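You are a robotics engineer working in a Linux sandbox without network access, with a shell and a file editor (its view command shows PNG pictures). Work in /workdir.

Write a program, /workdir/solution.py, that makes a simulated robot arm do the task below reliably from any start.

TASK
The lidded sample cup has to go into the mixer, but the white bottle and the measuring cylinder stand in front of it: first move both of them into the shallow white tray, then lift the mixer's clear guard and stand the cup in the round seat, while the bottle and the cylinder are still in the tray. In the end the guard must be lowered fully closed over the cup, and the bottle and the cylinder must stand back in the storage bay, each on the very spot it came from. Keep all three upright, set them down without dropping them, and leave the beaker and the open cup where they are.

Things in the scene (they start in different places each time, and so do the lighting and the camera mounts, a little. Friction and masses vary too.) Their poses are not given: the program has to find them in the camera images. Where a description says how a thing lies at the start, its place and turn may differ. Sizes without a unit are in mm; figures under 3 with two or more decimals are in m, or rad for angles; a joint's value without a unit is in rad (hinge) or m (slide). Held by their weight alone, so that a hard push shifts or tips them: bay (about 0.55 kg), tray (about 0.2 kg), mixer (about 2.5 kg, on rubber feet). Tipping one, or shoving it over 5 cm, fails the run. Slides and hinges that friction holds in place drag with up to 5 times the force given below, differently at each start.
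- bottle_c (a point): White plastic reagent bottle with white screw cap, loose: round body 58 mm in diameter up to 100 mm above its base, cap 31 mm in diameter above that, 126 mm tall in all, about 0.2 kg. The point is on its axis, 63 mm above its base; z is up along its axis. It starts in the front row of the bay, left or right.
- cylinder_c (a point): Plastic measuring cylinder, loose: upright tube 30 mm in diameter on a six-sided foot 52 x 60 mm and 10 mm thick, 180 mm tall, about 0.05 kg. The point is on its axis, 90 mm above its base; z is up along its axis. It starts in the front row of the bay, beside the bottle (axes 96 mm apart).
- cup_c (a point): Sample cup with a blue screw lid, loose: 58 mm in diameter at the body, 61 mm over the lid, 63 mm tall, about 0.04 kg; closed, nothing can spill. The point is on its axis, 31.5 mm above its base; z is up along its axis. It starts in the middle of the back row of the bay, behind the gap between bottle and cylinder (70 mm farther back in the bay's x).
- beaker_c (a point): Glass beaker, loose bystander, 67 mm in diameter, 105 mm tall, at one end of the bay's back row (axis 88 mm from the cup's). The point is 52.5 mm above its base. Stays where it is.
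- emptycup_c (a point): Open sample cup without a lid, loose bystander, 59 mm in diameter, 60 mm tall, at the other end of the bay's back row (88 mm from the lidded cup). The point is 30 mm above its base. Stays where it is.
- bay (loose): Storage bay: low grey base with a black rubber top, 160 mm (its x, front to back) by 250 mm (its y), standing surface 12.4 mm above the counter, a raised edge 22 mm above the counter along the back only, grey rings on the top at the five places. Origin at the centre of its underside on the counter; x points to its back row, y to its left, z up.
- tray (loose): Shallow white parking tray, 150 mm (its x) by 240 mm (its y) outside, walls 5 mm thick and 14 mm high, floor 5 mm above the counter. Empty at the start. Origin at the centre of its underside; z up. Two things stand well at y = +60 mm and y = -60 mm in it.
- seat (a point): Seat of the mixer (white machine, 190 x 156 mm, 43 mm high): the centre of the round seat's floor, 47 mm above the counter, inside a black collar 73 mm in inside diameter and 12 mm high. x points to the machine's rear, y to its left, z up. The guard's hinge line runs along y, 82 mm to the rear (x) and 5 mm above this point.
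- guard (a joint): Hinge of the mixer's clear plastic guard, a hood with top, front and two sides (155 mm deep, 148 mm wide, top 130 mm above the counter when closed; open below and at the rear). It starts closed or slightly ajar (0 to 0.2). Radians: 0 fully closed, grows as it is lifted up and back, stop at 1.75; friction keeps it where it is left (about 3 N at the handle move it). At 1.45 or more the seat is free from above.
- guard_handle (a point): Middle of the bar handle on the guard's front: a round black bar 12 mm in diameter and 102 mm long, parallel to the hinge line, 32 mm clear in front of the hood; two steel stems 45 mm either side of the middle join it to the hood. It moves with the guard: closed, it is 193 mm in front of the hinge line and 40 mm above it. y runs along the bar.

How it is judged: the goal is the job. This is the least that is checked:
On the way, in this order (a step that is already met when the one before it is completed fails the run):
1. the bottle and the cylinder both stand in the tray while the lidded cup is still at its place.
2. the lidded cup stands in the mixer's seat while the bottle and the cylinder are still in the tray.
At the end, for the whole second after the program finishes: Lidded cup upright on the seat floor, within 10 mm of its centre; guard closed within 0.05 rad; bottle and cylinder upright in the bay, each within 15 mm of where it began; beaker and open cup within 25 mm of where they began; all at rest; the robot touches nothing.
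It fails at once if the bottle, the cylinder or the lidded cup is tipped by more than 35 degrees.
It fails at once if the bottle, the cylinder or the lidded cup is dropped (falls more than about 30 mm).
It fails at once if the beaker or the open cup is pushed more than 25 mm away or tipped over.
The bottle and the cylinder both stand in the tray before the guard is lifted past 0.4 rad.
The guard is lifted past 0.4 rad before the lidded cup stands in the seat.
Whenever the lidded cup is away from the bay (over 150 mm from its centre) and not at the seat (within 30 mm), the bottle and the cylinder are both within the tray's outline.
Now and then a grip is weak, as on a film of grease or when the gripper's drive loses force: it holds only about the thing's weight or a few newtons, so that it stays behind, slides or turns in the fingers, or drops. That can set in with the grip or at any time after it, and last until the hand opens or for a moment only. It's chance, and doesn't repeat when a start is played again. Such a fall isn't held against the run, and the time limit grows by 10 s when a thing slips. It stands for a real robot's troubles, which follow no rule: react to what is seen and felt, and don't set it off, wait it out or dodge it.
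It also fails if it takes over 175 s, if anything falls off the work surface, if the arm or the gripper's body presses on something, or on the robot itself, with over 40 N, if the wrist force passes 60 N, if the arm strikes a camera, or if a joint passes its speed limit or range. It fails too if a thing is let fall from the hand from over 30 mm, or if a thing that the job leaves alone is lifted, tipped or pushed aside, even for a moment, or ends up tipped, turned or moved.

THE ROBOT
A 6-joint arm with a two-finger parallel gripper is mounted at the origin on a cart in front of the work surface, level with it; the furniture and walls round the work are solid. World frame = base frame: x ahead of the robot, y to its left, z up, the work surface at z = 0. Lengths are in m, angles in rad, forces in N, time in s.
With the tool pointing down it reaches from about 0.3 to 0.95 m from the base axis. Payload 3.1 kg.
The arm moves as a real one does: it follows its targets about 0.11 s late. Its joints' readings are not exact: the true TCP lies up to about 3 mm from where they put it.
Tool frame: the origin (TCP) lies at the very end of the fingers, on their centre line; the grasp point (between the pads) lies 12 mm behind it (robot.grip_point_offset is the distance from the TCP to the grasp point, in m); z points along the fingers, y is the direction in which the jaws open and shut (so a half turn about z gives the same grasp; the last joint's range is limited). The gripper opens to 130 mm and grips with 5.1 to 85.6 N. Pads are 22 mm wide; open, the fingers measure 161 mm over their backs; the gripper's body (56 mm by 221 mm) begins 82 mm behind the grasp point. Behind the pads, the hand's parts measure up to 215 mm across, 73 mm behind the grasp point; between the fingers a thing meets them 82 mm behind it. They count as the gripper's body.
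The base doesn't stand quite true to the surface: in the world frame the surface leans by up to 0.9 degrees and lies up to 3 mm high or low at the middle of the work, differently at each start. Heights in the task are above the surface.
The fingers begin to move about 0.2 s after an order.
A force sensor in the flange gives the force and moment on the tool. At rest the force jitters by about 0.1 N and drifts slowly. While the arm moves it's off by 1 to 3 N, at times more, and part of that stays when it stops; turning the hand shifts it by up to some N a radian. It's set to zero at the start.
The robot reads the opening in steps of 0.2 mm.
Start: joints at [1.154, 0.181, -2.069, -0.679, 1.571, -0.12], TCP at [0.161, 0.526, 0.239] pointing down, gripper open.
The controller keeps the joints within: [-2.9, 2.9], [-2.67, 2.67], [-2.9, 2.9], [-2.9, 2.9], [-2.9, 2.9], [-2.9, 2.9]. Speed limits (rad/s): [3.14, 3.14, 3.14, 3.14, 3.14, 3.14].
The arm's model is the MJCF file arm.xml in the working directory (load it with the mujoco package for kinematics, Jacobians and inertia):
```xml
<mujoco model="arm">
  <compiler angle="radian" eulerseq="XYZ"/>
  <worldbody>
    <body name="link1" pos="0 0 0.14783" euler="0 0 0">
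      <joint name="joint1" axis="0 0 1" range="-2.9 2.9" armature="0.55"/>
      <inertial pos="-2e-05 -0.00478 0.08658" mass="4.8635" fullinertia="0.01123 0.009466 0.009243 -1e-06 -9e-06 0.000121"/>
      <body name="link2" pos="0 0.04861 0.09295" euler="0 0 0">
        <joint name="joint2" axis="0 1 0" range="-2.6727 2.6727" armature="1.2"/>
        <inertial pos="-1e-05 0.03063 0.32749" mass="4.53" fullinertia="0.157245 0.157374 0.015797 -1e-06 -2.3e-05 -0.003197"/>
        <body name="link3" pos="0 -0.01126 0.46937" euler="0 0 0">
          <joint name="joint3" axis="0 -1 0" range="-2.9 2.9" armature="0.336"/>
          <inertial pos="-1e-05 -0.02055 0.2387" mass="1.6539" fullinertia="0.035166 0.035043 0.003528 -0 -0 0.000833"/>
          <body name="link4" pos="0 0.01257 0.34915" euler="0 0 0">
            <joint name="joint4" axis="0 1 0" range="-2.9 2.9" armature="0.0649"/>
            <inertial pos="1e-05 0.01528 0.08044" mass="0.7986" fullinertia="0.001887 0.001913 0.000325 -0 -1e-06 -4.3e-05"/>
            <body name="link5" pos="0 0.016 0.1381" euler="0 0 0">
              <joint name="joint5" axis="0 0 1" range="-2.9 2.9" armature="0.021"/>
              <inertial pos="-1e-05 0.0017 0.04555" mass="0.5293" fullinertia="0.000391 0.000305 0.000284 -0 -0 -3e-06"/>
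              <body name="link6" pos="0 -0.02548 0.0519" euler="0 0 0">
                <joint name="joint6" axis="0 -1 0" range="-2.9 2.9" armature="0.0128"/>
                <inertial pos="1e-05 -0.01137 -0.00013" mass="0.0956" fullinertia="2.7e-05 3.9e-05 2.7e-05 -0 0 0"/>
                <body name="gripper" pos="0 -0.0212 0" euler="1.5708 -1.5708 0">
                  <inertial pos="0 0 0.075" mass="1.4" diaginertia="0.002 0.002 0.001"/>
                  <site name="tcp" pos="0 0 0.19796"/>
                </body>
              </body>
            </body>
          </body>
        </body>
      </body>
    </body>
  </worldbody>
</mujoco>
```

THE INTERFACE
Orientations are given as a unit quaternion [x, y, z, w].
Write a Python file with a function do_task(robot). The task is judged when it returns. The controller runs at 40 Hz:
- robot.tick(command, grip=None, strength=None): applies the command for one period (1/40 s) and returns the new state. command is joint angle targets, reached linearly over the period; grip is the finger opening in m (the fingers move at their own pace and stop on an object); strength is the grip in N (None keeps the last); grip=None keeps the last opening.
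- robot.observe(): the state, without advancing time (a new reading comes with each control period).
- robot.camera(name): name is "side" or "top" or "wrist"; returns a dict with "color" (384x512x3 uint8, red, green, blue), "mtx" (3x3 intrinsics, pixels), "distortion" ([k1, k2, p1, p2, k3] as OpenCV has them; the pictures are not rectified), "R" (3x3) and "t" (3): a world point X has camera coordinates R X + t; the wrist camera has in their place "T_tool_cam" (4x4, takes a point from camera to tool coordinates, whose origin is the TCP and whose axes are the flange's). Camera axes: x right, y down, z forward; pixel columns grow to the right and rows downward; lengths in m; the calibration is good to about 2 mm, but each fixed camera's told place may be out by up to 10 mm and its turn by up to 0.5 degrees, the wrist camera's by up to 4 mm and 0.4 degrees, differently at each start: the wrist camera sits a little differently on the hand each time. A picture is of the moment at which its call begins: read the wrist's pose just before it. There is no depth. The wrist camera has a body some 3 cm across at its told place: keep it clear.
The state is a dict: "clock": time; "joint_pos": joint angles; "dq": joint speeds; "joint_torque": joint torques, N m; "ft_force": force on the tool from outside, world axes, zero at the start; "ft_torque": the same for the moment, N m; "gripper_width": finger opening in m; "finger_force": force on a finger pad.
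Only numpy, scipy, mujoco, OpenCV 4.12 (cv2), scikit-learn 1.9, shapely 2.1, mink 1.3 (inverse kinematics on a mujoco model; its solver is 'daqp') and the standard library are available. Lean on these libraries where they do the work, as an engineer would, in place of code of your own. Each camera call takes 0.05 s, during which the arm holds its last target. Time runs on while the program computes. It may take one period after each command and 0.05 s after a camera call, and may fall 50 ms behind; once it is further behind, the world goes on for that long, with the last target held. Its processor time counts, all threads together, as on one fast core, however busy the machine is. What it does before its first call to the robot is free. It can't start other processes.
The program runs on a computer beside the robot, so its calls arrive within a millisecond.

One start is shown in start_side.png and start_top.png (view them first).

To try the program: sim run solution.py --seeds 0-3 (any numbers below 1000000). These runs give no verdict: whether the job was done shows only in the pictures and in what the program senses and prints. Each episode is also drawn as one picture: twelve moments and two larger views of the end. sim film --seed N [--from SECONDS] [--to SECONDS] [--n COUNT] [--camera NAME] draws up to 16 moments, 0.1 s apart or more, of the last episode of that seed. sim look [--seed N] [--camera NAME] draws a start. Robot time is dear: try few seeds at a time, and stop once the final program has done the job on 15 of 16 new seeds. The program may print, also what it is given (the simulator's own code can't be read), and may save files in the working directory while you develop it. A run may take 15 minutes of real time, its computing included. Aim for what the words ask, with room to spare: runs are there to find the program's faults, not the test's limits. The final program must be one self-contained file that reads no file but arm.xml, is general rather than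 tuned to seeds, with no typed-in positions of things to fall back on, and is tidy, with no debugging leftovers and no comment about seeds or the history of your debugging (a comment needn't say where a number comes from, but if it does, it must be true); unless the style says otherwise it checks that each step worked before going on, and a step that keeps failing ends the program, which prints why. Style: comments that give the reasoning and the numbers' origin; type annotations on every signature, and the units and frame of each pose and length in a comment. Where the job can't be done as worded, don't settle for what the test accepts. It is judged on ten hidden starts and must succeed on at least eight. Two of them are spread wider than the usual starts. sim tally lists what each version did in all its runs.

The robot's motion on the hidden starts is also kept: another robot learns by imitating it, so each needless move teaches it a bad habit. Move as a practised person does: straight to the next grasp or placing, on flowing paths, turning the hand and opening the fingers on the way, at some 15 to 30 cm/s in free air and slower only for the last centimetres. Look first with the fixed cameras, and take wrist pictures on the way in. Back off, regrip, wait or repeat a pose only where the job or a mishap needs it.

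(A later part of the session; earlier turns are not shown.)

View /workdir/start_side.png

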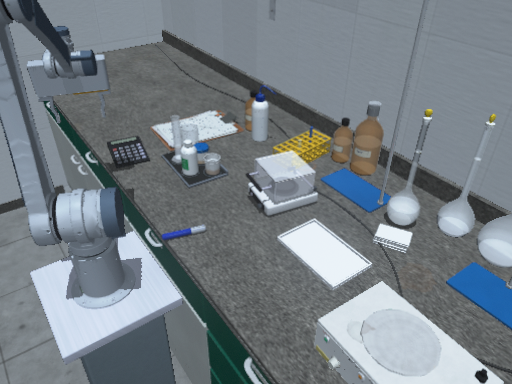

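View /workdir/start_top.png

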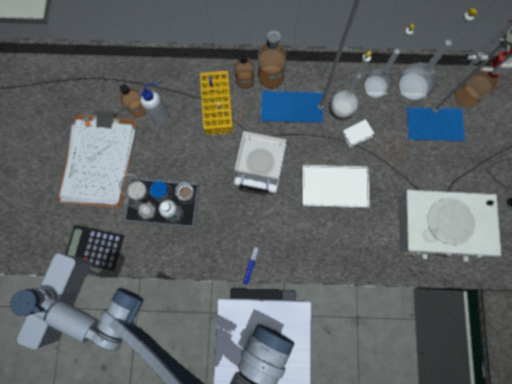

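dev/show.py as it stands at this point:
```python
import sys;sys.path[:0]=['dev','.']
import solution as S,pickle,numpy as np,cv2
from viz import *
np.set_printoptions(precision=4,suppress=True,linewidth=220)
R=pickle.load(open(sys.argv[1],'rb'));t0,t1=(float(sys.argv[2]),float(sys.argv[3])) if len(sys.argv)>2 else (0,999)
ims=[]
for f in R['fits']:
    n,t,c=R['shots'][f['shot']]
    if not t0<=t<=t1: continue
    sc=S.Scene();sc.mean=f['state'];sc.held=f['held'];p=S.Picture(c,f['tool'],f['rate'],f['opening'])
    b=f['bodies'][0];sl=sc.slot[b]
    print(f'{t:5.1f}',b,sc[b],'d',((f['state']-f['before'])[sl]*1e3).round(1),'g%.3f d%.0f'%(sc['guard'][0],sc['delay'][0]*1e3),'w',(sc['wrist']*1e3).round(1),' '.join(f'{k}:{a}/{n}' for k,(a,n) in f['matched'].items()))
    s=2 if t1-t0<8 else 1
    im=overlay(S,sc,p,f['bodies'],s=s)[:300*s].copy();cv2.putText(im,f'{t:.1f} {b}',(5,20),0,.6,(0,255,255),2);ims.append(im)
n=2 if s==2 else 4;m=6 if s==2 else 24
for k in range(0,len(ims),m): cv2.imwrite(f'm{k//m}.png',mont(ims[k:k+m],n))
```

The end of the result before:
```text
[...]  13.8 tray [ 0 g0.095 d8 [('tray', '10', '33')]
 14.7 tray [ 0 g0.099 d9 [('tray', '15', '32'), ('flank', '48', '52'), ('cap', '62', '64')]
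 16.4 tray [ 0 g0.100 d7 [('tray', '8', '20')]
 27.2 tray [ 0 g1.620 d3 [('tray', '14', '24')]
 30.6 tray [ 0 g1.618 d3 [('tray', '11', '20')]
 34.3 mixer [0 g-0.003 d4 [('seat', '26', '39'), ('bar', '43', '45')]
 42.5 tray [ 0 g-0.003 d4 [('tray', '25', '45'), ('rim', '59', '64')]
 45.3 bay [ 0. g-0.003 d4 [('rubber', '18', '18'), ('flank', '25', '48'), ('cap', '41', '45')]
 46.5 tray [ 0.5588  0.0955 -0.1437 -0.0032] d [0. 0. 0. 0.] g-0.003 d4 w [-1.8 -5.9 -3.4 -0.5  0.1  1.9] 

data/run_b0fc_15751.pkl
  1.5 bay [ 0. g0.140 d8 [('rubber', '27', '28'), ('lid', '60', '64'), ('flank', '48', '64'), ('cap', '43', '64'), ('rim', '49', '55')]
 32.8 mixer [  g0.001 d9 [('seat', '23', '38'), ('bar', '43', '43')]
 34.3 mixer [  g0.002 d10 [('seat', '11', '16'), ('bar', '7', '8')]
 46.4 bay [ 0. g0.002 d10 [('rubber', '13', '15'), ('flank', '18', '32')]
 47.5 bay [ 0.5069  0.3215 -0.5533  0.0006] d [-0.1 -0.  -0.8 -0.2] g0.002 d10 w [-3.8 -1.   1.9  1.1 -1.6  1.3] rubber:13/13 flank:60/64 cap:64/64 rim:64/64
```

```bash
cd /workdir; f=data/run_6a10_15746.pkl; python dev/show.py $f | awk '$2!="bottle"' | cut -c1-190; python dev/show.py $f 2 9.9 >/dev/null;cp m1.png m2.png
```

View /workdir/m0.png

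View /workdir/m2.png

```text
  0.0 bay [ 0.5009 -0.2267 -0.2484 -0.    ] d [ 2.  -0.2 30.9 -0. ] g0.100 d8 w [0. 0. 0. 0. 0. 0.] rubber:33/34 lid:64/64
  0.0 tray [ 0.5639  0.1035 -0.1603  0.    ] d [  3.9  -0.5 -55.6   0. ] g0.100 d8 w [0. 0. 0. 0. 0. 0.] tray:62/64
  0.0 mixer [0.4826 0.3669 0.0763 0.    ] d [  -1.4   -1.1 -237.9    0. ] g0.108 d8 w [0. 0. 0. 0. 0. 0.] seat:44/64 hood:31/33 bar:50/64
  2.0 tray [ 0.5647  0.0962 -0.1459 -0.0002] d [ 1.5 -8.  14.6 -0.2] g0.102 d9 w [ 1.3  1.7  1.  -0.3 -0.1 -1.8] tray:63/64
  2.0 mixer [0.4833 0.3604 0.0773 0.    ] d [0. 0. 0. 0.] g0.102 d9 w [ 1.3  1.7  1.  -0.3 -0.1 -1.8] 
  3.3 bay [ 0.4962 -0.2298 -0.2469  0.0003] d [-4.3  2.8  0.9  0.3] g0.094 d8 w [ 2.9  3.1  1.1 -0.1 -0.2 -0.8] rubber:19/20 lid:38/38 flank:28/40 cap:29/36 rim:63/64
  3.3 tray [ 0.5647  0.0995 -0.1493 -0.0002] d [-0.7  2.7  1.5  0.2] g0.093 d15 w [ 2.3  4.1 -1.2 -0.1 -0.1 -0.3] tray:6/15
  4.3 cylinder [0.0003 0.     0.155 ] d [ 0.1  0.  -0.3] g0.094 d8 w [ 3.4  2.6  1.4 -2.  -0.4  0.6] rim:50/58
  6.2 cylinder [ 0.0003 -0.0001  0.1548] d [-0.  -0.1 -0.2] g0.094 d9 w [ 3.3  2.7  1.4 -1.9 -0.4  0.9] rim:50/58
  6.2 tray [ 0.5621  0.0973 -0.1483 -0.0004] d [-1.2 -0.1  2.9  0.1] g0.095 d9 w [ 2.6  2.2  1.5 -1.9 -0.3  0.9] tray:27/50
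  6.2 mixer [0.4811 0.3623 0.0753 0.0001] d [0. 0. 0. 0.] g0.094 d8 w [ 3.4  2.6  1.4 -2.  -0.4  0.6] 
  7.3 tray [ 0.5631  0.0987 -0.1469 -0.0005] d [-0.2  1.3  4.4  0.1] g0.096 d11 w [ 3.4  3.1  0.5 -2.  -0.7  0.5] tray:23/33 rim:59/64
  7.3 mixer [0.4739 0.3587 0.0793 0.0002] d [-6.9 -4.4  3.5  0.2] g0.103 d11 w [ 3.2  2.8  1.4 -2.  -0.7  0.5] seat:18/20
  9.5 bay [ 0.4935 -0.2292 -0.2462  0.0004] d [-0.8 -0.6  0.2  0.1] g0.092 d10 w [ 1.4  1.9  0.6 -1.8 -1.2  0.7] rubber:26/28 lid:62/64 flank:16/64 cap:11/64
 11.2 bay [ 0.4926 -0.231  -0.2484  0.0006] d [-1.6 -2.2 -2.1  0.3] g0.095 d9 w [-1.2  1.1  0.  -1.7 -0.5  1.2] rubber:24/24 lid:64/64 flank:43/64 cap:54/64
 13.8 bay [ 0.4925 -0.2311 -0.2484  0.0006] d [0. 0. 0. 0.] g0.095 d9 w [-1.1  1.1  0.  -1.8 -0.4  1.3] 
 13.8 tray [ 0.5612  0.0966 -0.1503 -0.0007] d [-0.9  0.  -3.8  0.1] g0.095 d8 w [-0.8 -0.6  1.6 -1.5 -0.4  1.3] tray:10/33
 14.7 bay [ 0.4925 -0.2311 -0.2484  0.0006] d [0. 0. 0. 0.] g0.095 d9 w [-1.1  1.1  0.  -1.8 -0.4  1.3] 
 14.7 tray [ 0.5618  0.0966 -0.1481 -0.0011] d [-0.2 -0.1 -1.5 -0.3] g0.099 d9 w [-1.6  1.8  1.6 -1.9 -0.5  1.4] tray:15/32 flank:48/52 cap:62/64
 16.4 tray [ 0.562   0.0968 -0.1488 -0.0009] d [ 0.1  0.2 -0.8  0.2] g0.100 d7 w [ 0.5  1.2  1.8 -1.7 -0.2  1.2] tray:8/20
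 16.4 mixer [0.4775 0.3569 0.0765 0.0014] d [-2.4 -3.9  1.4  1.4] g0.097 d8 w [ 1.6 -0.8  0.8 -1.5  0.   1.3] seat:57/64 hood:44/45 bar:63/64
 16.8 mixer [0.4765 0.3589 0.0779 0.0015] d [-0.9  2.   1.4  0. ] g0.098 d4 w [ 4.3 -2.4  0.6 -1.2  0.5  1.3] seat:58/64 hood:31/33 bar:63/64
 20.1 tray [ 0.5613  0.0973 -0.1481 -0.0017] d [0. 0. 0. 0.] g1.620 d4 w [ 4.3 -2.4  0.6 -1.2  0.5  1.3] 
 20.1 mixer [0.4755 0.3579 0.0767 0.0013] d [-1.  -1.  -1.3 -0.2] g1.620 d4 w [ 3.7 -4.2  1.2 -0.9  0.4  1.1] seat:64/64 hood:21/22 bar:43/46
 23.2 bay [ 0.4917 -0.2305 -0.2495  0.0007] d [ 0.1 -0.4  0.6  0.2] g1.619 d3 w [ 2.9 -3.9  1.4 -1.   0.2  1.2] rubber:15/15 lid:55/55
 24.0 cup [ 0.0007 -0.0001  0.0385] d [ 0.1 -0.1  0.1] g1.619 d3 w [ 2.9 -3.9  1.3 -0.9  0.3  1.1] lid:33/37
 27.2 cup [ 0.0007 -0.0001  0.0389] d [-0.  -0.   0.4] g1.619 d3 w [ 2.9 -4.   1.3 -0.9  0.3  0.8] lid:34/38
 27.2 tray [ 0.5605  0.0985 -0.1472 -0.0019] d [-0.5  1.5  1.9 -0.1] g1.620 d3 w [ 3.4 -5.4 -0.6 -0.8 -0.8  0.8] tray:14/24
 27.2 mixer [0.4753 0.357  0.0807 0.0013] d [ 0.4 -1.8  2.9  0.2] g1.619 d3 w [ 2.1 -5.  -3.2 -1.  -0.   1.2] seat:45/45
 28.6 tray [ 0.5596  0.097  -0.143  -0.0018] d [-0.3 -0.5  1.7  0.2] g1.619 d3 w [ 1.4 -5.3 -4.4 -1.  -0.1  1.3] tray:16/18
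 28.6 mixer [0.4754 0.3567 0.0817 0.0017] d [ 0.4 -0.2 -0.2  0.4] g1.618 d3 w [ 1.  -4.9 -4.4 -1.1 -0.1  1.3] seat:37/37 lid:44/45
 30.6 tray [ 0.5595  0.0966 -0.1426 -0.0017] d [-0.1 -0.3  0.1 -0. ] g1.618 d3 w [ 0.3 -5.  -4.4 -1.1 -0.1  1.3] tray:11/20
 30.6 mixer [0.4752 0.3556 0.0823 0.0021] d [-0.3 -1.1  0.5  0.4] g1.619 d4 w [-1.2 -5.4 -3.9 -0.8  0.   1.5] seat:47/47 hood:17/17 bar:55/56 lid:63/64
 34.3 mixer [0.4754 0.356  0.0802 0.0022] d [ 0.2  0.4 -2.1  0.1] g-0.003 d4 w [-1.4 -5.2 -3.6 -0.9 -0.1  1.4] seat:26/39 bar:43/45
 36.5 bay [ 0.491  -0.2317 -0.2454  0.0003] d [0. 0. 0. 0.] g-0.003 d4 w [-1.4 -5.2 -3.6 -0.9 -0.1  1.4] 
 36.5 tray [ 0.5592  0.0954 -0.1421 -0.0023] d [ 0.  -0.7  0.7 -0.3] g-0.002 d4 w [-1.7 -4.8 -4.  -0.8  0.1  1.4] tray:23/32 flank:45/64 cap:62/64
 39.0 bay [ 0.4914 -0.2321 -0.2437  0.0004] d [ 0.2 -0.   1.1  0. ] g-0.002 d4 w [-1.7 -4.7 -4.  -0.8  0.1  1.5] rubber:19/19
 40.3 bay [ 0.4913 -0.2325 -0.2436  0.0001] d [-0.1 -0.4  0.2 -0.2] g-0.002 d4 w [-1.7 -4.7 -4.2 -0.8  0.2  1.6] rubber:19/19 flank:46/52 cap:63/64
 42.5 tray [ 0.5588  0.0956 -0.1427 -0.0032] d [-0.5  0.2 -0.8 -0.8] g-0.003 d4 w [-1.9 -5.9 -4.7 -0.5  0.1  1.5] tray:25/45 rim:59/64
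 42.5 mixer [0.4752 0.3562 0.0807 0.0019] d [0. 0. 0. 0.] g-0.003 d4 w [-1.9 -5.9 -4.7 -0.5  0.1  1.5] 
 43.3 cylinder [-0.0003 -0.0001  0.1547] d [-0.  -0.1 -0.8] g-0.003 d4 w [-1.9 -5.9 -4.7 -0.5  0.1  1.9] rim:54/58
 45.3 cylinder [-0.0002 -0.0001  0.1544] d [ 0.1 -0.  -0.2] g-0.003 d4 w [-1.8 -5.9 -4.7 -0.5  0.1  2. ] rim:55/60
 45.3 bay [ 0.4914 -0.2323 -0.2434  0.0002] d [ 0.2  0.1 -0.5  0.1] g-0.003 d4 w [-1.8 -6.  -3.7 -0.5  0.   1.9] rubber:18/18 flank:25/48 cap:41/45
 45.3 tray [ 0.5588  0.0955 -0.1435 -0.0032] d [0. 0. 0. 0.] g-0.003 d4 w [-1.8 -6.  -3.7 -0.5  0.   1.9] 
 46.5 bay [ 0.4916 -0.2325 -0.2434  0.0001] d [ 0.2 -0.1 -0.  -0.1] g-0.003 d4 w [-1.8 -5.9 -3.4 -0.5  0.1  1.9] rubber:18/18 flank:54/64 cap:62/64 rim:58/64
 46.5 tray [ 0.5588  0.0955 -0.1437 -0.0032] d [0. 0. 0. 0.] g-0.003 d4 w [-1.8 -5.9 -3.4 -0.5  0.1  1.9]
```

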